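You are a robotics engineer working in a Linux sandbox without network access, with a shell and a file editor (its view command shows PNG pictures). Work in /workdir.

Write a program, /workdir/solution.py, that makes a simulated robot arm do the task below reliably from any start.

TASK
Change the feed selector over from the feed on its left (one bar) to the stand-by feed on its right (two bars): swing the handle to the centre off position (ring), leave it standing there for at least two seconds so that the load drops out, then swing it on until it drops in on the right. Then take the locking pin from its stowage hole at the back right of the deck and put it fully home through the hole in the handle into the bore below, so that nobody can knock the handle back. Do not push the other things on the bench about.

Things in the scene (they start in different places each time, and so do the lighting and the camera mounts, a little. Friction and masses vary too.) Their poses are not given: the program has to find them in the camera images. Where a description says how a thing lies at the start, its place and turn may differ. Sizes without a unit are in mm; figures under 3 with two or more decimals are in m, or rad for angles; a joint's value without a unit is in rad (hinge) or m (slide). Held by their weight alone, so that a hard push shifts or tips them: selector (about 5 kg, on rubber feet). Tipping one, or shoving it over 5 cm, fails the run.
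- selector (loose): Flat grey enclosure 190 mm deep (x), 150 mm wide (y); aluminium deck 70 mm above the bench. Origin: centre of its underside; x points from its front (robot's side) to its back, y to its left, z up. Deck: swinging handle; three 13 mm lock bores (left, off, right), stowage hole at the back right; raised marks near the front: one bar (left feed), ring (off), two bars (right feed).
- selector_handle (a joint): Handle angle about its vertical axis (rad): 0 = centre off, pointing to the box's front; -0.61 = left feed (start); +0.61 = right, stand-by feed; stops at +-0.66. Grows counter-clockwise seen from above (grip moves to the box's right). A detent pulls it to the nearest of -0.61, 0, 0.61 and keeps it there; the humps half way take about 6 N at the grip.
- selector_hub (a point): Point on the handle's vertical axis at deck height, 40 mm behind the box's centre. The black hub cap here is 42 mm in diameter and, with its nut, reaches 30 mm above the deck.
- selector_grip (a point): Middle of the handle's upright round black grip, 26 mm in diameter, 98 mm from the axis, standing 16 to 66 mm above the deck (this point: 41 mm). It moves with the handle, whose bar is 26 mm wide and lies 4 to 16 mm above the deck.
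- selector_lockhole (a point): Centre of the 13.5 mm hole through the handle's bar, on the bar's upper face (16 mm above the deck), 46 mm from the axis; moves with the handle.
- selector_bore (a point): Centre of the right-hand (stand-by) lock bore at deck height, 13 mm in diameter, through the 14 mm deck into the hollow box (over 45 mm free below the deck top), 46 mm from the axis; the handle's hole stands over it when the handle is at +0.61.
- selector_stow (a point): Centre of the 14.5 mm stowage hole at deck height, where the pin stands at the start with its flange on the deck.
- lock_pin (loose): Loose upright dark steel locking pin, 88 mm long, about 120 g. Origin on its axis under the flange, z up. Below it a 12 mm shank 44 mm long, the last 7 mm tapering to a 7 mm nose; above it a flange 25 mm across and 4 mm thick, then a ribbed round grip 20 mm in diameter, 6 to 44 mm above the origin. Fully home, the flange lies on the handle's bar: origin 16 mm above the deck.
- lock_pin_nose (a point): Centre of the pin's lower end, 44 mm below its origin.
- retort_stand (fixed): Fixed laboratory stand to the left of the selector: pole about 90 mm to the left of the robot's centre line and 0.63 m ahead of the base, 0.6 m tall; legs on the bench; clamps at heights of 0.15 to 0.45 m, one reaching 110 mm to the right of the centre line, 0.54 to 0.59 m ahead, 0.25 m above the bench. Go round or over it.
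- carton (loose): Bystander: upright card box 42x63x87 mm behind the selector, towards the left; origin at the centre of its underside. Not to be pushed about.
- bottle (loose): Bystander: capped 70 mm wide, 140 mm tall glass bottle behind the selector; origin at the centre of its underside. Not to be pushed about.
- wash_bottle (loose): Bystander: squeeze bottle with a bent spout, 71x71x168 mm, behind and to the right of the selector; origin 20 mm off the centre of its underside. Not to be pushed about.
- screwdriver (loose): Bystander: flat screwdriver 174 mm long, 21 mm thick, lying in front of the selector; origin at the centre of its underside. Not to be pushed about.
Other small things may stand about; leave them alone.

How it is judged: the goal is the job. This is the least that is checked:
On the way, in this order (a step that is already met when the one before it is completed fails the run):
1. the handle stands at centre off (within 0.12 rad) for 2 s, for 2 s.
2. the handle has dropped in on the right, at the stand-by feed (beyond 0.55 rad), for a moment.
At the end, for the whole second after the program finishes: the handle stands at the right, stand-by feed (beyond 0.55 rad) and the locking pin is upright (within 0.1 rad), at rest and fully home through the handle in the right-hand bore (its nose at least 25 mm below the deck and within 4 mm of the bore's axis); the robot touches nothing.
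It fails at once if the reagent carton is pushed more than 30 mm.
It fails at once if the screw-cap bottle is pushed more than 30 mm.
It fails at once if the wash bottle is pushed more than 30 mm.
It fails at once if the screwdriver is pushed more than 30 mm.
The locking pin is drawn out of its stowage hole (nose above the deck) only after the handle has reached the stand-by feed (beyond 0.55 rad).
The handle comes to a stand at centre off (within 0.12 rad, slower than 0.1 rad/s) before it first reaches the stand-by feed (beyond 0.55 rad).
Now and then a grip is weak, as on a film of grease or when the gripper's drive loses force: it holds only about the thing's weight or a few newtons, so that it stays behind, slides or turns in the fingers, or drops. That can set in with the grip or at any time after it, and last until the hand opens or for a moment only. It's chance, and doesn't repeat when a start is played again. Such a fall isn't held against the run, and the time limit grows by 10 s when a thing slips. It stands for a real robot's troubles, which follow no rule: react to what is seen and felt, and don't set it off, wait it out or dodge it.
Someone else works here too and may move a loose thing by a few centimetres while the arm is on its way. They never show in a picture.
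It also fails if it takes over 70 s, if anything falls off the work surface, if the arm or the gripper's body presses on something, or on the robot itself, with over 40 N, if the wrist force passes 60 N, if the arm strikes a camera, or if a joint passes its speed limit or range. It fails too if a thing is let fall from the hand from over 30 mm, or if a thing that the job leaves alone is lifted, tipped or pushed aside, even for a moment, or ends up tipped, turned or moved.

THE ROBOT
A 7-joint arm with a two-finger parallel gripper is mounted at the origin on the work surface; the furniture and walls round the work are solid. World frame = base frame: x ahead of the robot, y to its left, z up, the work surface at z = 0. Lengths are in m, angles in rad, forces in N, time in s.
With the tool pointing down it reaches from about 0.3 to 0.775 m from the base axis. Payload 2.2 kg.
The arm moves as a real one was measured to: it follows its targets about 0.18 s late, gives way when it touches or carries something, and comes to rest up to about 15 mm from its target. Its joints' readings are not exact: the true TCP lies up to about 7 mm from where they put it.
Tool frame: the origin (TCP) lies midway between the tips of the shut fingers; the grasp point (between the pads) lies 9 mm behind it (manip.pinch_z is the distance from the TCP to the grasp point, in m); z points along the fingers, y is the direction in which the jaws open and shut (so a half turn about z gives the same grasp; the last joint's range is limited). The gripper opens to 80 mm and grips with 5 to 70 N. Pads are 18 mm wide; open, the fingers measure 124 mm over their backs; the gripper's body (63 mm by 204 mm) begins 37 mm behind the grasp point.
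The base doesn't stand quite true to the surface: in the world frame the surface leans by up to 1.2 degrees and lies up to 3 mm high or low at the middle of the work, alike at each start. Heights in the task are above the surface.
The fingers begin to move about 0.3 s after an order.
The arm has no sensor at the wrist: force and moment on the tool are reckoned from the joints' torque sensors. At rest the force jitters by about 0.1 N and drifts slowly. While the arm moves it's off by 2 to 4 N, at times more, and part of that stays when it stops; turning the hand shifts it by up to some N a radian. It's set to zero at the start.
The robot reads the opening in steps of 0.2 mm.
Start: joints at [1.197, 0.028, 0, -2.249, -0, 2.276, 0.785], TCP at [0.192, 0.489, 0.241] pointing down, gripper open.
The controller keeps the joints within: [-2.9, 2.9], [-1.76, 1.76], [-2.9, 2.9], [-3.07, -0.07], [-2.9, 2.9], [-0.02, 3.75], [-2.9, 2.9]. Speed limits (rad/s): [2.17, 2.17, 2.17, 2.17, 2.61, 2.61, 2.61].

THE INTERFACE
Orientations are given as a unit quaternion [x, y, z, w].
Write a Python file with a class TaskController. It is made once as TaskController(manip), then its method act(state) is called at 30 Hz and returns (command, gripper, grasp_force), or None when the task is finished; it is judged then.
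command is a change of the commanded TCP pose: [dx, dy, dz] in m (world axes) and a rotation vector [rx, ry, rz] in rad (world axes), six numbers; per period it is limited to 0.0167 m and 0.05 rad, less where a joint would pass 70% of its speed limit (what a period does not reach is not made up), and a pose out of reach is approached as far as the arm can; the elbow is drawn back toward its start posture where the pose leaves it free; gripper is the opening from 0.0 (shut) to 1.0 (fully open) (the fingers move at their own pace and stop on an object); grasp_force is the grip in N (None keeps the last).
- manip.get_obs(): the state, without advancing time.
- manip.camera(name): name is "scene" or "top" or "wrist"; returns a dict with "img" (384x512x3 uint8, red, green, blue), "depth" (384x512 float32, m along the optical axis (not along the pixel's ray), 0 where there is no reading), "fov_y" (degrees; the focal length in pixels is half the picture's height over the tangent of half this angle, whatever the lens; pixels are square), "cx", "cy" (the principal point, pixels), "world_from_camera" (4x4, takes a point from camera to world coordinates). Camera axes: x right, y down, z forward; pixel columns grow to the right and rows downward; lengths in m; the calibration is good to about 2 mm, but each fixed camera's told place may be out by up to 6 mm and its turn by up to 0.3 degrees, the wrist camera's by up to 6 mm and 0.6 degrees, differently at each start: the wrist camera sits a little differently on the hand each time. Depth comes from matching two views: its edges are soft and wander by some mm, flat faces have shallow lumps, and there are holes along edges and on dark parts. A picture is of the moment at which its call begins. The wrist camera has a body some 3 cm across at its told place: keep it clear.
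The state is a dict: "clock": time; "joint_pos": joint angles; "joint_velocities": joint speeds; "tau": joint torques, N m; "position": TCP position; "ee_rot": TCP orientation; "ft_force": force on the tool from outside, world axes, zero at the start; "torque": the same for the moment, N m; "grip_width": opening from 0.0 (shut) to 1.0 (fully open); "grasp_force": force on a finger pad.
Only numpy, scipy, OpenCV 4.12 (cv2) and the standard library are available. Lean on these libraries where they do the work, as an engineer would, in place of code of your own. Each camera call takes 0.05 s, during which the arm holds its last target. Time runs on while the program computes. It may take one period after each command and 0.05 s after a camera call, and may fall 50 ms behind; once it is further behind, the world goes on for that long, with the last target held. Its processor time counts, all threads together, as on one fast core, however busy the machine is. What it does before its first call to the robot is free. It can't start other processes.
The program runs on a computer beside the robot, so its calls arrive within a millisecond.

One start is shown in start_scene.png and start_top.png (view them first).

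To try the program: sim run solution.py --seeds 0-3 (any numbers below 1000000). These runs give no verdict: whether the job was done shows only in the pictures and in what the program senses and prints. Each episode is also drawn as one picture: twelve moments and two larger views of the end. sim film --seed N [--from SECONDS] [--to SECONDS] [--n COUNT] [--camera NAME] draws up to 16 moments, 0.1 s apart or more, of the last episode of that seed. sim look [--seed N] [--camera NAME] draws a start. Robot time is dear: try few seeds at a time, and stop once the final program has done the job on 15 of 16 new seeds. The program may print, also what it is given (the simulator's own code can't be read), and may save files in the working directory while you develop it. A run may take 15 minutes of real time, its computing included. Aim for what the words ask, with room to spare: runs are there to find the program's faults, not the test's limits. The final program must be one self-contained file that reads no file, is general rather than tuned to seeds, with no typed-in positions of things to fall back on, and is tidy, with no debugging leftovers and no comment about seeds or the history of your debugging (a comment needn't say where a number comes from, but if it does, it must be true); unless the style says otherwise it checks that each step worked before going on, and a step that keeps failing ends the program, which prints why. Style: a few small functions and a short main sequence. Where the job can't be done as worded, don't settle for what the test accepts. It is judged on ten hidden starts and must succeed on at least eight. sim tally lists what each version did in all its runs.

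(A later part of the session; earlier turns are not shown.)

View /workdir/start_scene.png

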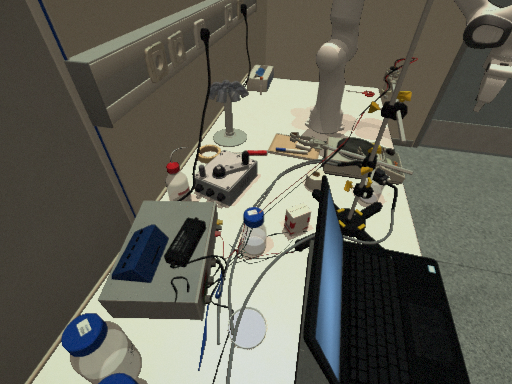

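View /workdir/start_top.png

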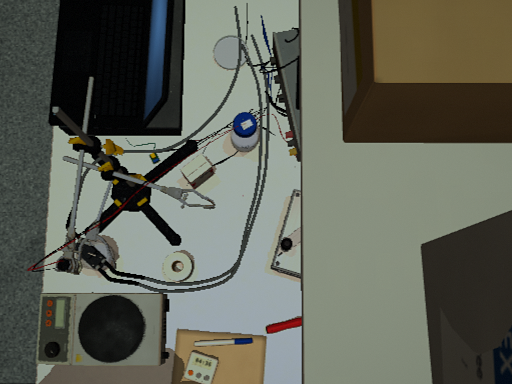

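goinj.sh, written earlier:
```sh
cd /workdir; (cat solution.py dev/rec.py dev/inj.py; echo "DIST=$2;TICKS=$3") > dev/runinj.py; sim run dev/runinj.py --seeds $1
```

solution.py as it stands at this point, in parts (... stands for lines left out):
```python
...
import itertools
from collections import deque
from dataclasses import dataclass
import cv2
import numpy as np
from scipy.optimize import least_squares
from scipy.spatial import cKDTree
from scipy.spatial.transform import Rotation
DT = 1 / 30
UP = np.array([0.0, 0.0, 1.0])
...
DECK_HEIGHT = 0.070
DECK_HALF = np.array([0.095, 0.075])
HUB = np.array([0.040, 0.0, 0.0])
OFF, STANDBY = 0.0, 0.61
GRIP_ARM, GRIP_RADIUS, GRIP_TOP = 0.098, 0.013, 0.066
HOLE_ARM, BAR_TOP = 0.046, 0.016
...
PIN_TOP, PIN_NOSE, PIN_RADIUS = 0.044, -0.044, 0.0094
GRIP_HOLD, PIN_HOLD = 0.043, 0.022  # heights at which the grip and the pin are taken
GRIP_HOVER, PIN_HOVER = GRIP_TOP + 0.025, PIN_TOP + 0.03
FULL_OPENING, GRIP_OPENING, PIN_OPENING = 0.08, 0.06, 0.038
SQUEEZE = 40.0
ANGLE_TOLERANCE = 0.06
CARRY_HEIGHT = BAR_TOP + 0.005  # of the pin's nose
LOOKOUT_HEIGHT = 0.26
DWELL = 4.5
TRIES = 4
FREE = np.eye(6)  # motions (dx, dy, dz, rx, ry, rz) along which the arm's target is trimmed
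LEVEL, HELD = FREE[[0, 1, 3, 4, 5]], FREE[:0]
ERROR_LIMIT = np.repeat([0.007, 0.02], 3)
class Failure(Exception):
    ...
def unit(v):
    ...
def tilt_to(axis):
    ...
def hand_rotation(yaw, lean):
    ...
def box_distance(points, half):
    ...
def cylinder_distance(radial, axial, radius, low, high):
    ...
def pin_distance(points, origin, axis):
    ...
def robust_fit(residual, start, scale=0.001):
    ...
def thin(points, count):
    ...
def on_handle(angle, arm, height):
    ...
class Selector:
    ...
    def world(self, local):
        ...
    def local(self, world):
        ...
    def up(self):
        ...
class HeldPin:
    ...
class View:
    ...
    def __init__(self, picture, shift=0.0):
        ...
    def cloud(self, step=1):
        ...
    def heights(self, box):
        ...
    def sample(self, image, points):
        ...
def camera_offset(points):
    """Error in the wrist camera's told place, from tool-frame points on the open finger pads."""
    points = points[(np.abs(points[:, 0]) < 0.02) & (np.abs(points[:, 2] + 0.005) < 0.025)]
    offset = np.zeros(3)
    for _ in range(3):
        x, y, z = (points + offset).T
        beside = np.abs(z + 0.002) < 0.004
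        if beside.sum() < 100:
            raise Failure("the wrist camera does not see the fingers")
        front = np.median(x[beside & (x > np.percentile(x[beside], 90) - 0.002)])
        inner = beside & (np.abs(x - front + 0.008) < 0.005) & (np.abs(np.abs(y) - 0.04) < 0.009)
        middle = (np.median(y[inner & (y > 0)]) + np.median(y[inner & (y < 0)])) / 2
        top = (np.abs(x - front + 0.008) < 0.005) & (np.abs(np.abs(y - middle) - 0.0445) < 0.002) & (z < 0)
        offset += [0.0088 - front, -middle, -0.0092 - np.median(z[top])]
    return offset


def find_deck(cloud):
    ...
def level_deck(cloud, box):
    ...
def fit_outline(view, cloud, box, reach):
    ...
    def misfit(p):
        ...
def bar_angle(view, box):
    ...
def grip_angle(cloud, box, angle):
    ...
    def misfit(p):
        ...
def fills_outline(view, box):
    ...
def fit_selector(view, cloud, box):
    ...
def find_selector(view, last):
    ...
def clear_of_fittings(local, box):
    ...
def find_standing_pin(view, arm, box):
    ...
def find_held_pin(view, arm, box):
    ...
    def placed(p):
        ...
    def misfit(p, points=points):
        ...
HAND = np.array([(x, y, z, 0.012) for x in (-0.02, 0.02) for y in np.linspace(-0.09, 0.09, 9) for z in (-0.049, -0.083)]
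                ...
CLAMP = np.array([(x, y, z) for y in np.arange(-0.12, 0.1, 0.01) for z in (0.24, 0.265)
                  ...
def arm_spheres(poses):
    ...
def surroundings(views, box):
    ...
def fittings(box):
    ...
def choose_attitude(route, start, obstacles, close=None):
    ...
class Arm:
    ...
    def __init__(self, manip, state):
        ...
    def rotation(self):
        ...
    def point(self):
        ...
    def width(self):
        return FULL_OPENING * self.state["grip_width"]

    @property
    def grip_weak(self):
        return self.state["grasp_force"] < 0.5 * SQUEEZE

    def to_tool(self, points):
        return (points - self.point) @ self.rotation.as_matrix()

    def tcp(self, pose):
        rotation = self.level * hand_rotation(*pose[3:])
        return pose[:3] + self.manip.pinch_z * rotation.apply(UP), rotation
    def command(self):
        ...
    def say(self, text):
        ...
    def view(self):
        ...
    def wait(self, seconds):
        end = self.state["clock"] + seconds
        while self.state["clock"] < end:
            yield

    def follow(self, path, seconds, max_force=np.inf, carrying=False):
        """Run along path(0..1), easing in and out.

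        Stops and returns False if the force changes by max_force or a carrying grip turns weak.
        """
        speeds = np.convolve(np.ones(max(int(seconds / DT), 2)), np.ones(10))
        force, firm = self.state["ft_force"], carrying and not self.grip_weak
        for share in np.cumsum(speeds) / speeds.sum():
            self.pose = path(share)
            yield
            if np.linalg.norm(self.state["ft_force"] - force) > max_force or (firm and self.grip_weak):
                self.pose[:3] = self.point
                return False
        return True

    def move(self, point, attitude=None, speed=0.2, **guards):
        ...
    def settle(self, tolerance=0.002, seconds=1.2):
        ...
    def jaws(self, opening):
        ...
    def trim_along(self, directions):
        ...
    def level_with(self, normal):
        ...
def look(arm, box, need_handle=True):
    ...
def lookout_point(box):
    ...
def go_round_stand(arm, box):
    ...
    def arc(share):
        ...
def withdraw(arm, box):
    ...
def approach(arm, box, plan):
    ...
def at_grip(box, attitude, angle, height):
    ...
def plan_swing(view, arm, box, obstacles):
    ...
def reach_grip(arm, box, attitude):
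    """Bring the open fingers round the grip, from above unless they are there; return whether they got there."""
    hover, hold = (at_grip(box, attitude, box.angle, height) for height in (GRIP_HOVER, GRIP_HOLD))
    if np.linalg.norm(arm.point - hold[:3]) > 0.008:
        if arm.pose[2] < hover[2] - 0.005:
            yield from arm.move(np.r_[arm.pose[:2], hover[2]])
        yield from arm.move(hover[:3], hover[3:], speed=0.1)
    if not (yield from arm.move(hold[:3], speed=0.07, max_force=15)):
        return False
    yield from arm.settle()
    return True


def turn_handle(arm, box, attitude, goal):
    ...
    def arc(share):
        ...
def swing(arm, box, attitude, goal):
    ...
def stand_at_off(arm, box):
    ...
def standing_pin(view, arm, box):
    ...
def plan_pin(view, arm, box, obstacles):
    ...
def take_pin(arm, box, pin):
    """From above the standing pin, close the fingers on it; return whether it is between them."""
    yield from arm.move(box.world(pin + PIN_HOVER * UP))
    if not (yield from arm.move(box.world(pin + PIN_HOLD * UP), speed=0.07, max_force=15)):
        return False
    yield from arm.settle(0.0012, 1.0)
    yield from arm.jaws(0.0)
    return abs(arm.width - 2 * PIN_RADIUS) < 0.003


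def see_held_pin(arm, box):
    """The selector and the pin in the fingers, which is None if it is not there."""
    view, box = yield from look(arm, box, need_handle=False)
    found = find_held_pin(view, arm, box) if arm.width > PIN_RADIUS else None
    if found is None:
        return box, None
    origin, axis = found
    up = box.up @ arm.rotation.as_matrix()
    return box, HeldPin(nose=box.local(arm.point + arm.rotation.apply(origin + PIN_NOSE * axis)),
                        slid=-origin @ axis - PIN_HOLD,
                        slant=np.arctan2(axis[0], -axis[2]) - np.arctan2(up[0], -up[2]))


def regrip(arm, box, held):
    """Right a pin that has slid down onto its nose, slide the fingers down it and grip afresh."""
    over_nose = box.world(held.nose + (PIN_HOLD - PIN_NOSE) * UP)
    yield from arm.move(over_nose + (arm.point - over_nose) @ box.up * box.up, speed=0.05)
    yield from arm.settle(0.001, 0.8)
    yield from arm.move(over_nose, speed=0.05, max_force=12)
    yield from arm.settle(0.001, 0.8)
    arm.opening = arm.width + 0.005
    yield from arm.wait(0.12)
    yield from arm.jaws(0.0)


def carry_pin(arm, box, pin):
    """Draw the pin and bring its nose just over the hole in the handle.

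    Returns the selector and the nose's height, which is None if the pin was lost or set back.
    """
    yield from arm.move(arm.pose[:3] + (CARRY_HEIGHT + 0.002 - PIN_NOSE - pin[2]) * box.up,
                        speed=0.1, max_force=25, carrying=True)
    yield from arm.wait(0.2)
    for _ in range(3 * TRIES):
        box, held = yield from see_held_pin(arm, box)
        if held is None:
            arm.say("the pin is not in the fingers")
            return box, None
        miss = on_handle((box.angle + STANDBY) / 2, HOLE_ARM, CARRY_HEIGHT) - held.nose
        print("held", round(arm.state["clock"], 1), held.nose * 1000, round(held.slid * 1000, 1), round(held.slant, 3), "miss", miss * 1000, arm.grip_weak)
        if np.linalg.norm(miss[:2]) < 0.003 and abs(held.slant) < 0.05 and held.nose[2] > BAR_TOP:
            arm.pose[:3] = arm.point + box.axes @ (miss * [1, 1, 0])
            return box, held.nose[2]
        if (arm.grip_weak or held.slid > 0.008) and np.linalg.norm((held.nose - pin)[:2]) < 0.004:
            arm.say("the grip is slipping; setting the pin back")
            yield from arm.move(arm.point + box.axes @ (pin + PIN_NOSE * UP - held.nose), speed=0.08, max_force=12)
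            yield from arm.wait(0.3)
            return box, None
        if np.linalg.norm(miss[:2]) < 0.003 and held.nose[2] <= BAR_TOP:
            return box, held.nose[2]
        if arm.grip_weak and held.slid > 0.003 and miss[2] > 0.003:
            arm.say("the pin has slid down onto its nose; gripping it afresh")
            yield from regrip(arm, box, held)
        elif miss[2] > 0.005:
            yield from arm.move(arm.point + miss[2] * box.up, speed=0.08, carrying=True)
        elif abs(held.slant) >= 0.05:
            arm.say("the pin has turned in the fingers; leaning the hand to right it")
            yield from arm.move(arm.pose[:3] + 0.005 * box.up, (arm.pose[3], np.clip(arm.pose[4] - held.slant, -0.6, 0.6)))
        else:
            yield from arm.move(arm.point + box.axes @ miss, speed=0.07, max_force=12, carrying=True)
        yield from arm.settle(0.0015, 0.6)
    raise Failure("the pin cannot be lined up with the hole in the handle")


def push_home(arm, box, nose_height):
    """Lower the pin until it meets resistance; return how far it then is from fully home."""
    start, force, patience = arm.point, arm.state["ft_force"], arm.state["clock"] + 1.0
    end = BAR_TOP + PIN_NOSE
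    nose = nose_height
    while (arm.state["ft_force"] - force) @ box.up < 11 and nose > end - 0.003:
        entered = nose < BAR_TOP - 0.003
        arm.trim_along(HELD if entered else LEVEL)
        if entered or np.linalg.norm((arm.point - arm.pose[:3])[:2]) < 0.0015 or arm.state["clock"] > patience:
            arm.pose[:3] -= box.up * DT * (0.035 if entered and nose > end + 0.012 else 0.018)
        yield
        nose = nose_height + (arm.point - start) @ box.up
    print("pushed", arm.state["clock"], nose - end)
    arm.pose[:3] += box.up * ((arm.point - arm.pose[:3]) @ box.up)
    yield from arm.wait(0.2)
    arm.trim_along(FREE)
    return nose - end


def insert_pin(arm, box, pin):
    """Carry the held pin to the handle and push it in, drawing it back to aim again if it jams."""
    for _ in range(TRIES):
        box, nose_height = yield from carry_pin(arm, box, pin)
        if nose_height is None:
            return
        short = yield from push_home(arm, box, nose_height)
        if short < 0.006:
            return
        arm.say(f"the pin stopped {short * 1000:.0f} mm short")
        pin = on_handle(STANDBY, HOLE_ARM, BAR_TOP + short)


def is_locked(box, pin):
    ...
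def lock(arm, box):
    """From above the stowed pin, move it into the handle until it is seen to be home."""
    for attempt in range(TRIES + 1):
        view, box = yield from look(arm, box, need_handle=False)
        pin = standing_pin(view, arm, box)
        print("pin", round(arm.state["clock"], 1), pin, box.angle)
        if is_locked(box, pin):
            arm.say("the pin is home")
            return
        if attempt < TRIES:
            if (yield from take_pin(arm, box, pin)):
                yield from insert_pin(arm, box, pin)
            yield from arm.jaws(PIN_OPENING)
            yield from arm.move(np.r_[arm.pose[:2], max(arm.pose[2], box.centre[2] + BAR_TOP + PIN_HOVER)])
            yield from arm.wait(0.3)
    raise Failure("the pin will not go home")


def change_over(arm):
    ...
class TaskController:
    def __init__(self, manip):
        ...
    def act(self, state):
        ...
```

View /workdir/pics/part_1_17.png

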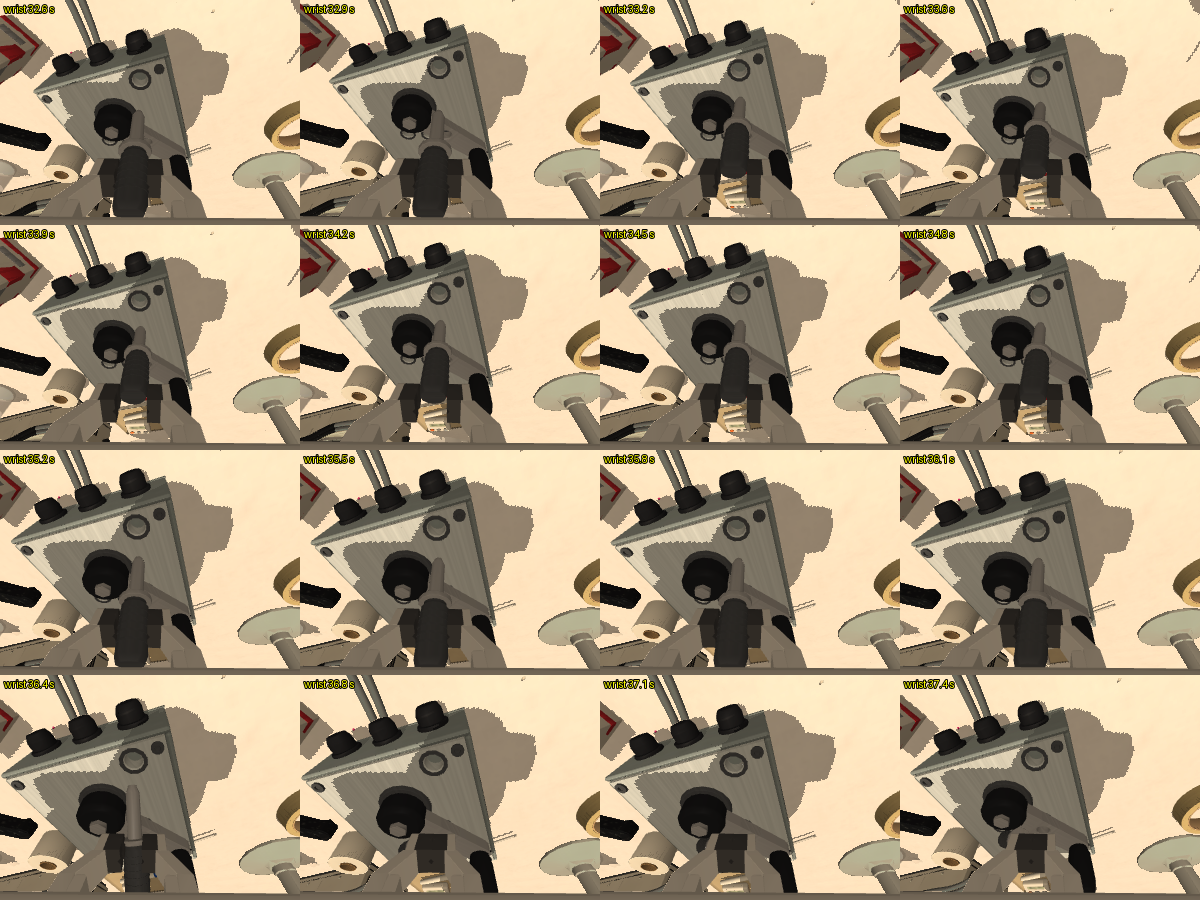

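```bash
cd /workdir; python3 - <<'E'
s=open('solution.py').read()
def cut(a,b,new):
    global s
    i=s.index(a);j=s.index(b,i);s=s[:i]+new+s[j:]
def rep(a,b):
    global s
    assert a in s,a
    s=s.replace(a,b)
cut("        Stops and returns False if","    def move(",'''        Stops and returns False if the force changes by max_force, or if the grip on what is being
        carried turns weak or is lost.
        """
        speeds = np.convolve(np.ones(max(int(seconds / DT), 2)), np.ones(10))
        force, was_firm = self.state["ft_force"], not self.grip_weak
        for share in np.cumsum(speeds) / speeds.sum():
            self.pose = path(share)
            yield
            if np.linalg.norm(self.state["ft_force"] - force) > max_force:
                self.pose[:3] = self.point
                return False
            if carrying and (self.empty or (was_firm and self.grip_weak)):
                self.pose[:3] = (self.pose[:3] + self.point) / 2  # about where the arm coasts to
                return False
        return True

''')
rep("    def to_tool(",'''    @property
    def empty(self):
        return self.width < 0.015

    def to_tool(''')
rep("if arm.width > PIN_RADIUS else None","if not arm.empty else None")
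rep("""    yield from arm.move(over_nose, speed=0.05, max_force=12)
    yield from arm.settle(0.001, 0.8)
    arm.opening = arm.width + 0.005
""","""    arm.trim_along(LEVEL)
    yield from arm.move(over_nose, speed=0.03, max_force=8, carrying=True)
    yield from arm.wait(0.3)
    yield from ease_off(arm, box)
    arm.opening = 2 * PIN_RADIUS + 0.004
""")
rep("def regrip(",'''def ease_off(arm, box):
    """Stop pressing down."""
    arm.pose[:3] += box.up * ((arm.point - arm.pose[:3]) @ box.up)
    yield from arm.wait(0.3)


def regrip(''')
cut('    print("pushed"',"    arm.trim_along(FREE)\n    return nose","    yield from ease_off(arm, box)\n")
rep("< 11 and nose > end - 0.003:","< 11 and nose > end - 0.003 and not arm.empty:")
rep("held.nose), speed=0.08, max_force=12)","held.nose),\n                                speed=0.05, max_force=12, carrying=True)")
rep("speed=0.07, max_force=15","speed=0.06, max_force=15")
rep("        if short < 0.006:","        if short < 0.006 or arm.empty:")
s=''.join(l for l in s.splitlines(True) if not l.strip().startswith(('print("held"','print("pin"')))
rep("    return offset\n","""    if not np.linalg.norm(offset) < 0.015:
        raise Failure("the wrist camera cannot be lined up on the fingers")
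    return offset
""")
open('solution.py','w').write(s)
E
cat solution.py; bash dev/goinj.sh 17,19 0.04 4
```

```text
"""Change the feed selector over to the stand-by feed and lock its handle with the pin.

Every step is a generator that yields once per control period. A hand pose is the vector
(x, y, z, yaw, lean): the grasp point, the direction in which the wrist camera sticks out, and
how far the hand leans that way about the jaw axis.
"""
import itertools
from collections import deque
from dataclasses import dataclass

import cv2
import numpy as np
from scipy.optimize import least_squares
from scipy.spatial import cKDTree
from scipy.spatial.transform import Rotation

DT = 1 / 30
UP = np.array([0.0, 0.0, 1.0])

# Selector, in its deck frame (origin in the middle of the deck).
DECK_HEIGHT = 0.070
DECK_HALF = np.array([0.095, 0.075])
HUB = np.array([0.040, 0.0, 0.0])
OFF, STANDBY = 0.0, 0.61
GRIP_ARM, GRIP_RADIUS, GRIP_TOP = 0.098, 0.013, 0.066
HOLE_ARM, BAR_TOP = 0.046, 0.016
# Pin, along its axis from the underside of the flange.
PIN_TOP, PIN_NOSE, PIN_RADIUS = 0.044, -0.044, 0.0094

GRIP_HOLD, PIN_HOLD = 0.043, 0.022  # heights at which the grip and the pin are taken
GRIP_HOVER, PIN_HOVER = GRIP_TOP + 0.025, PIN_TOP + 0.03
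FULL_OPENING, GRIP_OPENING, PIN_OPENING = 0.08, 0.06, 0.038
SQUEEZE = 40.0
ANGLE_TOLERANCE = 0.06
CARRY_HEIGHT = BAR_TOP + 0.005  # of the pin's nose
LOOKOUT_HEIGHT = 0.26
DWELL = 4.5
TRIES = 4
FREE = np.eye(6)  # motions (dx, dy, dz, rx, ry, rz) along which the arm's target is trimmed
LEVEL, HELD = FREE[[0, 1, 3, 4, 5]], FREE[:0]
ERROR_LIMIT = np.repeat([0.007, 0.02], 3)


class Failure(Exception):
    """A step kept failing; the message says why."""


# ---------------------------------------------------------------- geometry

def unit(v):
    return v / np.linalg.norm(v)


def tilt_to(axis):
    """The smallest rotation that takes the vertical to the axis."""
    return Rotation.align_vectors([axis], [UP])[0]


def hand_rotation(yaw, lean):
    return Rotation.from_euler("xyz", [np.pi, lean, yaw])


def box_distance(points, half):
    """Signed distance from points to a centred box."""
    d = np.abs(points) - half
    return np.linalg.norm(np.maximum(d, 0), axis=-1) + np.minimum(d.max(axis=-1), 0)


def cylinder_distance(radial, axial, radius, low, high):
    return box_distance(np.stack([radial, axial - (low + high) / 2], -1), [radius, (high - low) / 2])


def pin_distance(points, origin, axis):
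    """Signed distance from points to the pin's surface."""
    axial = (points - origin) @ axis
    radial = np.linalg.norm(points - origin - axial[..., None] * axis, axis=-1)
    taper = np.clip((PIN_NOSE + 0.007 - axial) * 2.5 / 7, 0, 0.0025)
    return np.minimum.reduce([cylinder_distance(radial + taper, axial, 0.006, PIN_NOSE, 0.0),
                              cylinder_distance(radial, axial, 0.0125, 0.0, 0.004),
                              cylinder_distance(radial, axial, PIN_RADIUS, 0.004, PIN_TOP)])


def robust_fit(residual, start, scale=0.001):
    return least_squares(residual, start, loss="cauchy", f_scale=scale, max_nfev=20).x


def thin(points, count):
    return points[::len(points) // count + 1]


def on_handle(angle, arm, height):
    """Deck coordinates of a point on the handle's centre line."""
    return HUB + [-arm * np.cos(angle), -arm * np.sin(angle), height]


@dataclass
class Selector:
    centre: np.ndarray
    axes: np.ndarray
    angle: float = np.nan

    def world(self, local):
        return local @ self.axes.T + self.centre

    def local(self, world):
        return (world - self.centre) @ self.axes

    @property
    def up(self):
        return self.axes[:, 2]


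@dataclass
class HeldPin:
    nose: np.ndarray  # deck coordinates
    slid: float  # how much higher than meant the fingers hold it
    slant: float  # from upright, about the jaw axis


# ---------------------------------------------------------------- seeing

class View:
    """A camera picture with a world point for each pixel (NaN without a reading)."""

    def __init__(self, picture, shift=0.0):
        self.depth = picture["depth"]
        rows, columns = self.depth.shape
        self.focal = rows / 2 / np.tan(np.radians(picture["fov_y"]) / 2)
        self.principal = np.array([picture["cx"], picture["cy"]])
        self.axes = picture["world_from_camera"][:3, :3]
        self.eye = picture["world_from_camera"][:3, 3] + shift
        matrix = np.float32(self.axes / [self.focal, self.focal, 1])
        u, v = np.meshgrid(np.float32(np.arange(columns) - picture["cx"]), np.float32(np.arange(rows) - picture["cy"]))
        depth = np.where(self.depth > 0, self.depth, np.float32(np.nan))
        self.points = cv2.transform(cv2.merge([u * depth, v * depth, depth]), np.c_[matrix, self.eye])

    def cloud(self, step=1):
        """The points that do not lie on a depth edge."""
        kernel = np.ones((3, 3), np.uint8)
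        nearest = cv2.erode(np.where(self.depth > 0, self.depth, np.float32(9)), kernel)
        smooth = (self.depth > 0) & (cv2.dilate(self.depth, kernel) - nearest < 0.04 * self.depth)
        return self.points[::step, ::step][smooth[::step, ::step]]

    def heights(self, box):
        return (self.points - np.float32(box.centre)) @ np.float32(box.up)

    def sample(self, image, points):
        """The image's values where a 2-D array of world points is seen."""
        rays = (points - self.eye) @ self.axes
        pixels = np.float32(rays[..., :2] / rays[..., 2:] * self.focal + self.principal)
        return cv2.remap(image, pixels, None, cv2.INTER_LINEAR, borderValue=np.nan)


def camera_offset(points):
    """Error in the wrist camera's told place, from tool-frame points on the open finger pads."""
    points = points[(np.abs(points[:, 0]) < 0.02) & (np.abs(points[:, 2] + 0.005) < 0.025)]
    offset = np.zeros(3)
    for _ in range(3):
        x, y, z = (points + offset).T
        beside = np.abs(z + 0.002) < 0.004
        if beside.sum() < 100:
            raise Failure("the wrist camera does not see the fingers")
        front = np.median(x[beside & (x > np.percentile(x[beside], 90) - 0.002)])
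        inner = beside & (np.abs(x - front + 0.008) < 0.005) & (np.abs(np.abs(y) - 0.04) < 0.009)
        middle = (np.median(y[inner & (y > 0)]) + np.median(y[inner & (y < 0)])) / 2
        top = (np.abs(x - front + 0.008) < 0.005) & (np.abs(np.abs(y - middle) - 0.0445) < 0.002) & (z < 0)
        offset += [0.0088 - front, -middle, -0.0092 - np.median(z[top])]
    if not np.linalg.norm(offset) < 0.015:
        raise Failure("the wrist camera cannot be lined up on the fingers")
    return offset


def find_deck(cloud):
    """Rough pose of the selector: the deck-sized, deck-high rectangle in a height map."""
    cell, corner, size = 0.005, np.array([0.25, -0.6]), 120
    index = np.floor((cloud[:, :2] - corner) / cell).astype(int)
    keep = ((index >= 0) & (index < size)).all(axis=1) & (cloud[:, 2] < DECK_HEIGHT + 0.02)
    height = np.full((size, size), -1.0, np.float32)
    np.maximum.at(height, tuple(index[keep].T), cloud[keep, 2])
    level = np.float32(np.abs(height - DECK_HEIGHT + 0.002) < 0.016)
    low = np.float32((height > -1) & (height < DECK_HEIGHT - 0.03))
    places = corner + (np.moveaxis(np.indices((size, size)), 0, -1) + 0.5) * cell
    patch = (np.moveaxis(np.indices((57, 57)), 0, -1) - 28) * cell
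    found = []
    for yaw in np.arange(-0.8, 0.81, 0.08):
        axes = Rotation.from_euler("z", yaw).as_matrix()
        d = box_distance(patch @ axes[:2, :2], DECK_HALF)
        score = (cv2.filter2D(level - low, -1, np.float32(d < 0), borderType=cv2.BORDER_CONSTANT)
                 - cv2.filter2D(level, -1, np.float32(np.abs(d - 0.015) < 0.01), borderType=cv2.BORDER_CONSTANT))
        found.append((score.max(), Selector(np.r_[places.reshape(-1, 2)[score.argmax()], DECK_HEIGHT], axes)))
    score, box = max(found, key=lambda item: item[0])
    return box if score > 200 else None


def level_deck(cloud, box):
    """The selector's pose with its deck laid on the plane seen there, or None."""
    local = box.local(cloud)
    local = local[(box_distance(local[:, :2], DECK_HALF) < -0.008) & (np.abs(local[:, 2]) < 0.014)]
    if len(local) < 300:
        return None
    design = np.c_[local[:, :2], np.ones(len(local))]
    plane = np.array([0, 0, np.median(local[:, 2])])
    for band in (0.005, 0.002, 0.0015):
        close = np.abs(design @ plane - local[:, 2]) < band
        plane = np.linalg.lstsq(design[close], local[close, 2], rcond=None)[0]
    return Selector(box.world(plane[2] * UP), box.axes @ tilt_to(unit(np.r_[-plane[:2], 1])).as_matrix())


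def fit_outline(view, cloud, box, reach):
    """Slide and turn the selector onto the deck's edges and the hub seen within reach of their places.

    Returns the pose and the share of those points that then fit.
    """
    height = view.heights(box)
    by_drop = cv2.dilate(np.uint8(height < -0.004), np.ones((3, 3), np.uint8))
    by_rise = cv2.dilate(np.uint8(height > 0.008), np.ones((7, 7), np.uint8))
    rim = box.local(view.points[(np.abs(height) < 0.004) & (by_drop > by_rise)])[:, :2]
    rim = thin(rim[np.abs(box_distance(rim, DECK_HALF)) < min(reach, 0.035)], 500)
    eye = box.local(view.eye)
    rim += 0.0007 * (rim - eye[:2]) / eye[2]  # soft depth edges are seen short, the more so the more slanting
    local = box.local(cloud)
    hub = local[(np.abs(local[:, 2] - 0.0205) < 0.002) & (np.linalg.norm((local - HUB)[:, :2], axis=1) < 0.021 + reach)]
    hub = thin(hub, 200)
    hub_radius = 0.0195 - 0.4 * (hub[:, 2] - 0.0205)  # on the cap's rounded shoulder
    if len(rim) < 100:
        return box, 0.0

    def misfit(p):
        c, s = np.cos(p[2]), np.sin(p[2])
        turn = np.array([[c, -s], [s, c]])
        return np.r_[box_distance((rim - p[:2]) @ turn, DECK_HALF - 0.0015),
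                     np.linalg.norm((hub[:, :2] - p[:2]) @ turn - HUB[:2], axis=1) - hub_radius]

    fit = robust_fit(lambda p: np.r_[misfit(p), 0.1 * p], np.zeros(3), reach / 10)
    box = Selector(box.world(np.r_[fit[:2], 0]), box.axes @ Rotation.from_euler("z", fit[2]).as_matrix())
    return box, np.mean(np.abs(misfit(fit)) < 0.0025)


def bar_angle(view, box):
    """The angle at which a bar-wide strip stands at the bar's height with lower ground beside it."""
    angles = np.arange(-0.75, 0.751, 0.01)
    arm, side = (g.ravel() for g in np.meshgrid(np.arange(0.028, 0.084, 0.003), np.arange(-0.0185, 0.019, 0.001)))
    c, s = np.cos(angles)[:, None], np.sin(angles)[:, None]
    strip = np.stack([HUB[0] - arm * c - side * s, -arm * s + side * c, np.full_like(arm * c, BAR_TOP)], -1)
    height = view.sample(view.heights(box), box.world(strip)) - BAR_TOP
    evidence = 1.0 * (np.abs(height) < 0.003) - (height < -0.003)
    score = evidence @ np.where(np.abs(side) < 0.013, 1, -1)
    return angles[score.argmax()] if score.max() > 0.25 * len(side) else np.nan


def grip_angle(cloud, box, angle):
    """The handle's angle refined on its upright grip, if enough of that is seen."""
    local = box.local(cloud)
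    near = np.linalg.norm((local - on_handle(angle, GRIP_ARM, 0))[:, :2], axis=1) < GRIP_RADIUS + 0.005
    local = thin(local[near & (local[:, 2] > 0.028) & (local[:, 2] < GRIP_TOP - 0.003)], 300)
    if len(local) < 40:
        return angle
    core = np.clip(local[:, 2:], None, GRIP_TOP - 0.012) * UP  # the grip ends in a dome

    def misfit(p):
        return np.linalg.norm(local - core - on_handle(p[0], GRIP_ARM, 0), axis=1) - 0.012

    fit = robust_fit(misfit, [angle])
    return fit[0] if np.median(np.abs(misfit(fit))) < 0.0015 else angle


def fills_outline(view, box):
    """Whether the deck is seen all over its outline and not beyond it."""
    grid = np.stack(np.meshgrid(np.arange(-0.12, 0.121, 0.004), np.arange(-0.1, 0.101, 0.004), [0.0]), -1)[:, :, 0]
    height = view.sample(view.heights(box), box.world(grid))
    outside = box_distance(grid[..., :2], DECK_HALF)
    deck = np.abs(height) < 0.003
    wrong = (deck & (outside > 0.004)) | ((height < -0.01) & (outside < -0.006) & (outside > -0.035))
    return wrong.sum() < 0.06 * deck.sum()


def fit_selector(view, cloud, box):
    """The selector near a guess, or None if it does not fit there. A hidden handle's angle is NaN."""
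    for reach in (0.05, 0.02, 0.012):
        box = level_deck(cloud, box)
        if box is None:
            return None
        box, share = fit_outline(view, cloud, box, reach)
    if share < 0.55 or not fills_outline(view, box):
        return None
    box.angle = grip_angle(cloud, box, bar_angle(view, box))
    return box


def find_selector(view, last):
    """The selector in a wrist picture: where it was last, else some centimetres from there."""
    cloud = view.cloud(2)
    shifts = sorted(itertools.product((0, 0.035, -0.035), (0, 0.035, -0.035), (0,)), key=np.linalg.norm)
    fits = (fit_selector(view, cloud, Selector(last.world(shift), last.axes)) for shift in np.array(shifts))
    return next(filter(None, fits), None)


def clear_of_fittings(local, box):
    """Which deck-frame points lie beside or above the handle's grip and hub."""
    return ((np.linalg.norm((local - on_handle(box.angle, GRIP_ARM, 0))[:, :2], axis=1) > GRIP_RADIUS + 0.005)
            & ((np.linalg.norm((local - HUB)[:, :2], axis=1) > 0.025) | (local[:, 2] > 0.034)))


def find_standing_pin(view, arm, box):
    """Deck coordinates of the origin of the pin where it stands upright on the selector, or None."""
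    cloud = view.cloud()
    x, y, z = arm.to_tool(cloud).T
    hand = (z < -0.025) | ((np.abs(x) < 0.02) & (np.abs(y) > arm.width / 2 - 0.003) & (z < 0.015))
    local = box.local(cloud[~hand])
    local = local[(box_distance(local[:, :2], DECK_HALF) < 0.005) & (local[:, 2] > 0.02) & (local[:, 2] < 0.11)]
    local = thin(local[clear_of_fittings(local, box)], 600)
    if len(local) < 60:
        return None
    crowding = cKDTree(local[:, :2]).query_ball_point(local[:, :2], 0.012, return_length=True)
    local = local[np.linalg.norm((local - local[crowding.argmax()])[:, :2], axis=1) < 0.024]
    top = local[local[:, 2] > np.percentile(local[:, 2], 95) - 0.002]
    origin = robust_fit(lambda p: pin_distance(local, p, UP), np.median(top, axis=0) - PIN_TOP * UP)
    fits = np.abs(pin_distance(local, origin, UP)) < 0.002
    return origin if fits.mean() > 0.7 and fits.sum() > 50 and origin[2] > -0.004 else None


def find_held_pin(view, arm, box):
    """Tool-frame origin and axis of the pin between the fingers, or None."""
    cloud = view.cloud()
    points = arm.to_tool(cloud)
    keep = (np.abs(points[:, 1]) < np.where(points[:, 2] > 0.018, 0.025, 0.008)) & (np.linalg.norm(points, axis=1) < 0.1)
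    keep &= (points[:, 2] > -0.02) | (points[:, 0] < 0.02)  # not the gripper's body
    local = box.local(cloud[keep])
    points = thin(points[keep][(local[:, 2] > BAR_TOP + 0.003) & clear_of_fittings(local, box)], 500)
    if len(points) < 100:
        return None

    def placed(p):
        across, side, hold, turn, roll = p
        axis = unit(np.array([np.sin(turn), roll, -np.cos(turn)]))
< truncated lines 336-535 >
...thonormal motions; in all others the arm gives way."""
        self.trimmed = np.transpose(directions) @ directions

    def level_with(self, normal):
        """Stand the hand square to the mean of the deck normals seen so far."""
        self.normals.append(normal)
        self.level = tilt_to(np.mean(self.normals, axis=0))


# ---------------------------------------------------------------- the job

def look(arm, box, need_handle=True):
    """A wrist picture and the selector in it. Unless needed, a hidden handle keeps its last angle."""
    for _ in range(TRIES):
        view = arm.view()
        found = find_selector(view, box)
        if found and np.isnan(found.angle) and not need_handle:
            found.angle = box.angle
        if found and np.isfinite(found.angle):
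            return view, found
        yield from arm.wait(0.2)
    raise Failure("the wrist camera cannot make out the selector and its handle")


def lookout_point(box):
    """Above the selector, where the hand can turn freely between the stand's clamp and the wall."""
    return np.array([box.centre[0], np.clip(box.centre[1], -0.32, -0.25), LOOKOUT_HEIGHT])


def go_round_stand(arm, box):
    """Draw in, swing past the stand close to the base, and reach out to the look-out."""
    radius, height, first, last = 0.33, 0.24, arm.pose[3], -0.6

    def arc(share):
        bearing = first + share * (last - first)
        return np.array([radius * np.cos(bearing), radius * np.sin(bearing), height, bearing - 0.5 * share, 0])

    yield from arm.move(arc(0)[:3], speed=0.3)
    yield from arm.follow(arc, 1.9)
    yield from arm.move(lookout_point(box), (-np.pi / 2, 0), speed=0.3)


def withdraw(arm, box):
    """Straight up off the selector's fittings, then to the look-out with the fingers shut out of the view."""
    yield from arm.move(np.r_[arm.pose[:2], max(arm.pose[2], box.centre[2] + GRIP_HOVER)])
    arm.opening = 0.0
    yield from arm.move(lookout_point(box))


def approach(arm, box, plan):
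    """Survey from the look-out and go where plan says, starting over if the selector is moved meanwhile.

    Returns the selector as seen from there and the hand's planned attitude.
    """
    for _ in range(TRIES):
        yield from arm.settle(0.005)
        view, surveyed = yield from look(arm, box)
        arm.level_with(surveyed.up)
        obstacles = surroundings([view, View(arm.manip.camera("scene"))], surveyed)
        hover, attitude, arm.opening = plan(view, arm, surveyed, obstacles)
        yield from arm.move(arm.pose[:3], hover[3:])
        yield from arm.move(hover[:3])
        yield from arm.settle(0.004, 0.6)
        _, box = yield from look(arm, surveyed, need_handle=False)
        if np.linalg.norm(box.centre - surveyed.centre) < 0.012:
            return box, attitude
        arm.say("the selector has been moved")
        yield from withdraw(arm, box)
    raise Failure("the selector keeps moving")


def at_grip(box, attitude, angle, height):
    """The hand's pose on the grip's axis; the hand turns with the handle."""
    return np.r_[box.world(on_handle(angle, GRIP_ARM, height)), attitude[0] + angle, attitude[1]]


def plan_swing(view, arm, box, obstacles):
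    """The pose above the grip, the hand's attitude and the opening for swinging the handle."""
    stations = [(box.angle, GRIP_HOVER), (box.angle, GRIP_HOLD), (OFF, GRIP_HOVER), (OFF, GRIP_HOLD),
                (STANDBY, GRIP_HOLD), (STANDBY, GRIP_HOVER)]
    attitude = choose_attitude([at_grip(box, (0, 0), *station)[:4] for station in stations], arm.pose, obstacles)
    return at_grip(box, attitude, box.angle, GRIP_HOVER), attitude, GRIP_OPENING


def reach_grip(arm, box, attitude):
    """Bring the open fingers round the grip, from above unless they are there; return whether they got there."""
    hover, hold = (at_grip(box, attitude, box.angle, height) for height in (GRIP_HOVER, GRIP_HOLD))
    if np.linalg.norm(arm.point - hold[:3]) > 0.008:
        if arm.pose[2] < hover[2] - 0.005:
            yield from arm.move(np.r_[arm.pose[:2], hover[2]])
        yield from arm.move(hover[:3], hover[3:], speed=0.1)
    if not (yield from arm.move(hold[:3], speed=0.06, max_force=15)):
        return False
    yield from arm.settle()
    return True


def turn_handle(arm, box, attitude, goal):
    """Lead the held grip along its arc, giving way across it."""
    shift = arm.pose - at_grip(box, attitude, box.angle, GRIP_HOLD)

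    def arc(share):
        angle = box.angle + share * (goal - box.angle)
        arm.trim_along([np.r_[box.axes @ [np.sin(angle), -np.cos(angle), 0], 0, 0, 0]])
        return at_grip(box, attitude, angle, GRIP_HOLD) + shift

    yield from arm.follow(arc, abs(goal - box.angle) / 0.45, max_force=25)
    yield from arm.wait(0.5)


def swing(arm, box, attitude, goal):
    """Take the grip, swing the handle to the goal and let go; return the selector as then seen."""
    for _ in range(TRIES):
        if (yield from reach_grip(arm, box, attitude)):
            yield from arm.jaws(0.0)
            if abs(arm.width - 2 * GRIP_RADIUS) < 0.004:
                yield from turn_handle(arm, box, attitude, goal)
            yield from arm.jaws(GRIP_OPENING)
        _, box = yield from look(arm, box)
        arm.say(f"handle at {box.angle:.2f} rad, wanted {goal:.2f}")
        if abs(box.angle - goal) < ANGLE_TOLERANCE:
            return box
    raise Failure(f"the handle will not go to {goal:.2f} rad")


def stand_at_off(arm, box):
    """Leave the handle alone while the load drops out, and see that it has stayed at off."""
    yield from arm.wait(DWELL)
    _, box = yield from look(arm, box)
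    if abs(box.angle - OFF) > 0.1:
        raise Failure("the handle did not stay at off")
    return box


def standing_pin(view, arm, box):
    pin = find_standing_pin(view, arm, box)
    if pin is None:
        raise Failure("the pin is not to be seen standing on the selector")
    return pin


def plan_pin(view, arm, box, obstacles):
    """The pose above the pin, the hand's attitude and the opening for moving the pin."""
    pin, home = standing_pin(view, arm, box), on_handle(STANDBY, HOLE_ARM, BAR_TOP)
    lifts = np.linspace(CARRY_HEIGHT - PIN_NOSE, 0, 3)
    places = [pin + lift * UP for lift in lifts] + [home + max(lift - BAR_TOP, 0) * UP for lift in lifts[::-1]]
    attitude = choose_attitude([np.r_[box.world(place + PIN_HOLD * UP), 0] for place in places],
                               arm.pose, obstacles, fittings(box))
    return np.r_[box.world(pin + PIN_HOVER * UP), attitude], attitude, PIN_OPENING


def take_pin(arm, box, pin):
    """From above the standing pin, close the fingers on it; return whether it is between them."""
    yield from arm.move(box.world(pin + PIN_HOVER * UP))
    if not (yield from arm.move(box.world(pin + PIN_HOLD * UP), speed=0.06, max_force=15)):
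        return False
    yield from arm.settle(0.0012, 1.0)
    yield from arm.jaws(0.0)
    return abs(arm.width - 2 * PIN_RADIUS) < 0.003


def see_held_pin(arm, box):
    """The selector and the pin in the fingers, which is None if it is not there."""
    view, box = yield from look(arm, box, need_handle=False)
    found = find_held_pin(view, arm, box) if not arm.empty else None
    if found is None:
        return box, None
    origin, axis = found
    up = box.up @ arm.rotation.as_matrix()
    return box, HeldPin(nose=box.local(arm.point + arm.rotation.apply(origin + PIN_NOSE * axis)),
                        slid=-origin @ axis - PIN_HOLD,
                        slant=np.arctan2(axis[0], -axis[2]) - np.arctan2(up[0], -up[2]))


def ease_off(arm, box):
    """Stop pressing down."""
    arm.pose[:3] += box.up * ((arm.point - arm.pose[:3]) @ box.up)
    yield from arm.wait(0.3)


def regrip(arm, box, held):
    """Right a pin that has slid down onto its nose, slide the fingers down it and grip afresh."""
    over_nose = box.world(held.nose + (PIN_HOLD - PIN_NOSE) * UP)
    yield from arm.move(over_nose + (arm.point - over_nose) @ box.up * box.up, speed=0.05)
    yield from arm.settle(0.001, 0.8)
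    arm.trim_along(LEVEL)
    yield from arm.move(over_nose, speed=0.03, max_force=8, carrying=True)
    yield from arm.wait(0.3)
    yield from ease_off(arm, box)
    arm.opening = 2 * PIN_RADIUS + 0.004
    yield from arm.wait(0.12)
    yield from arm.jaws(0.0)


def carry_pin(arm, box, pin):
    """Draw the pin and bring its nose just over the hole in the handle.

    Returns the selector and the nose's height, which is None if the pin was lost or set back.
    """
    yield from arm.move(arm.pose[:3] + (CARRY_HEIGHT + 0.002 - PIN_NOSE - pin[2]) * box.up,
                        speed=0.1, max_force=25, carrying=True)
    yield from arm.wait(0.2)
    for _ in range(3 * TRIES):
        box, held = yield from see_held_pin(arm, box)
        if held is None:
            arm.say("the pin is not in the fingers")
            return box, None
        miss = on_handle((box.angle + STANDBY) / 2, HOLE_ARM, CARRY_HEIGHT) - held.nose
        if np.linalg.norm(miss[:2]) < 0.003 and abs(held.slant) < 0.05 and held.nose[2] > BAR_TOP:
            arm.pose[:3] = arm.point + box.axes @ (miss * [1, 1, 0])
            return box, held.nose[2]
        if (arm.grip_weak or held.slid > 0.008) and np.linalg.norm((held.nose - pin)[:2]) < 0.004:
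            arm.say("the grip is slipping; setting the pin back")
            yield from arm.move(arm.point + box.axes @ (pin + PIN_NOSE * UP - held.nose),
                                speed=0.05, max_force=12, carrying=True)
            yield from arm.wait(0.3)
            return box, None
        if np.linalg.norm(miss[:2]) < 0.003 and held.nose[2] <= BAR_TOP:
            return box, held.nose[2]
        if arm.grip_weak and held.slid > 0.003 and miss[2] > 0.003:
            arm.say("the pin has slid down onto its nose; gripping it afresh")
            yield from regrip(arm, box, held)
        elif miss[2] > 0.005:
            yield from arm.move(arm.point + miss[2] * box.up, speed=0.08, carrying=True)
        elif abs(held.slant) >= 0.05:
            arm.say("the pin has turned in the fingers; leaning the hand to right it")
            yield from arm.move(arm.pose[:3] + 0.005 * box.up, (arm.pose[3], np.clip(arm.pose[4] - held.slant, -0.6, 0.6)))
        else:
            yield from arm.move(arm.point + box.axes @ miss, speed=0.07, max_force=12, carrying=True)
        yield from arm.settle(0.0015, 0.6)
    raise Failure("the pin cannot be lined up with the hole in the handle")


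def push_home(arm, box, nose_height):
    """Lower the pin until it meets resistance; return how far it then is from fully home."""
    start, force, patience = arm.point, arm.state["ft_force"], arm.state["clock"] + 1.0
    end = BAR_TOP + PIN_NOSE
    nose = nose_height
    while (arm.state["ft_force"] - force) @ box.up < 11 and nose > end - 0.003 and not arm.empty:
        entered = nose < BAR_TOP - 0.003
        arm.trim_along(HELD if entered else LEVEL)
        if entered or np.linalg.norm((arm.point - arm.pose[:3])[:2]) < 0.0015 or arm.state["clock"] > patience:
            arm.pose[:3] -= box.up * DT * (0.035 if entered and nose > end + 0.012 else 0.018)
        yield
        nose = nose_height + (arm.point - start) @ box.up
    yield from ease_off(arm, box)
    arm.trim_along(FREE)
    return nose - end


def insert_pin(arm, box, pin):
    """Carry the held pin to the handle and push it in, drawing it back to aim again if it jams."""
    for _ in range(TRIES):
        box, nose_height = yield from carry_pin(arm, box, pin)
        if nose_height is None:
            return
        short = yield from push_home(arm, box, nose_height)
        if short < 0.006 or arm.empty:
            return
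        arm.say(f"the pin stopped {short * 1000:.0f} mm short")
        pin = on_handle(STANDBY, HOLE_ARM, BAR_TOP + short)


def is_locked(box, pin):
    return box.angle > 0.55 and np.linalg.norm(pin - on_handle(STANDBY, HOLE_ARM, BAR_TOP)) < 0.003


def lock(arm, box):
    """From above the stowed pin, move it into the handle until it is seen to be home."""
    for attempt in range(TRIES + 1):
        view, box = yield from look(arm, box, need_handle=False)
        pin = standing_pin(view, arm, box)
        if is_locked(box, pin):
            arm.say("the pin is home")
            return
        if attempt < TRIES:
            if (yield from take_pin(arm, box, pin)):
                yield from insert_pin(arm, box, pin)
            yield from arm.jaws(PIN_OPENING)
            yield from arm.move(np.r_[arm.pose[:2], max(arm.pose[2], box.centre[2] + BAR_TOP + PIN_HOVER)])
            yield from arm.wait(0.3)
    raise Failure("the pin will not go home")


def change_over(arm):
    arm.camera_offset = camera_offset(arm.to_tool(arm.view().cloud()))
    box = find_deck(View(arm.manip.camera("scene")).cloud())
    if box is None:
        raise Failure("the scene camera does not show the selector")
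    yield from go_round_stand(arm, box)

    box, attitude = yield from approach(arm, box, plan_swing)
    box = yield from swing(arm, box, attitude, OFF)
    box = yield from stand_at_off(arm, box)
    box = yield from swing(arm, box, attitude, STANDBY)

    yield from withdraw(arm, box)
    yield from arm.move(arm.pose[:3], (1.2, 0.0))  # the camera now faces the things right of the pin
    box, _ = yield from approach(arm, box, plan_pin)
    yield from lock(arm, box)


class TaskController:
    def __init__(self, manip):
        self.arm = Arm(manip, manip.get_obs())
        self.steps = change_over(self.arm)

    def act(self, state):
        self.arm.state = state
        try:
            next(self.steps)
        except StopIteration:
            return None
        except Failure as reason:
            print("Giving up:", reason)
            return None
        return self.arm.command()
seed 17: ran (46.62 s, 0.62 s of it while the program computed)
  peaks (forces smoothed over 0.04 s; joint_speed as a share of its limit): {'wrist_N': 11.18, 'joint_speed': 0.59}
  printed:
    hand yaw -1.6, lean 0.15: 39 mm of room
     12.5 s: handle at 0.00 rad, wanted 0.00
     21.4 s: handle at 0.61 rad, wanted 0.61
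    hand yaw -0.4, lean 0.30: 24 mm of room
    inject 32.325
     33.0 s: the pin has slid down onto its nose; gripping it afresh
     45.1 s: the pin is home
    dev/rec_216680070.pkl
seed 19: ran (45.08 s, 0.65 s of it while the program computed)
  peaks (forces smoothed over 0.04 s; joint_speed as a share of its limit): {'wrist_N': 10.68, 'joint_speed': 0.57}
  printed:
    hand yaw -1.6, lean 0.00: 44 mm of room
     12.6 s: handle at -0.00 rad, wanted 0.00
     21.5 s: handle at 0.61 rad, wanted 0.61
    hand yaw 1.4, lean 0.15: 29 mm of room
    inject 31.4167
     32.0 s: the pin has slid down onto its nose; gripping it afresh
     43.6 s: the pin is home
    dev/rec_216683786.pkl
seed 17 drawn, picture: /workdir/pics/film_41_17.png
seed 19 drawn, picture: /workdir/pics/film_41_19.png
2 run
```

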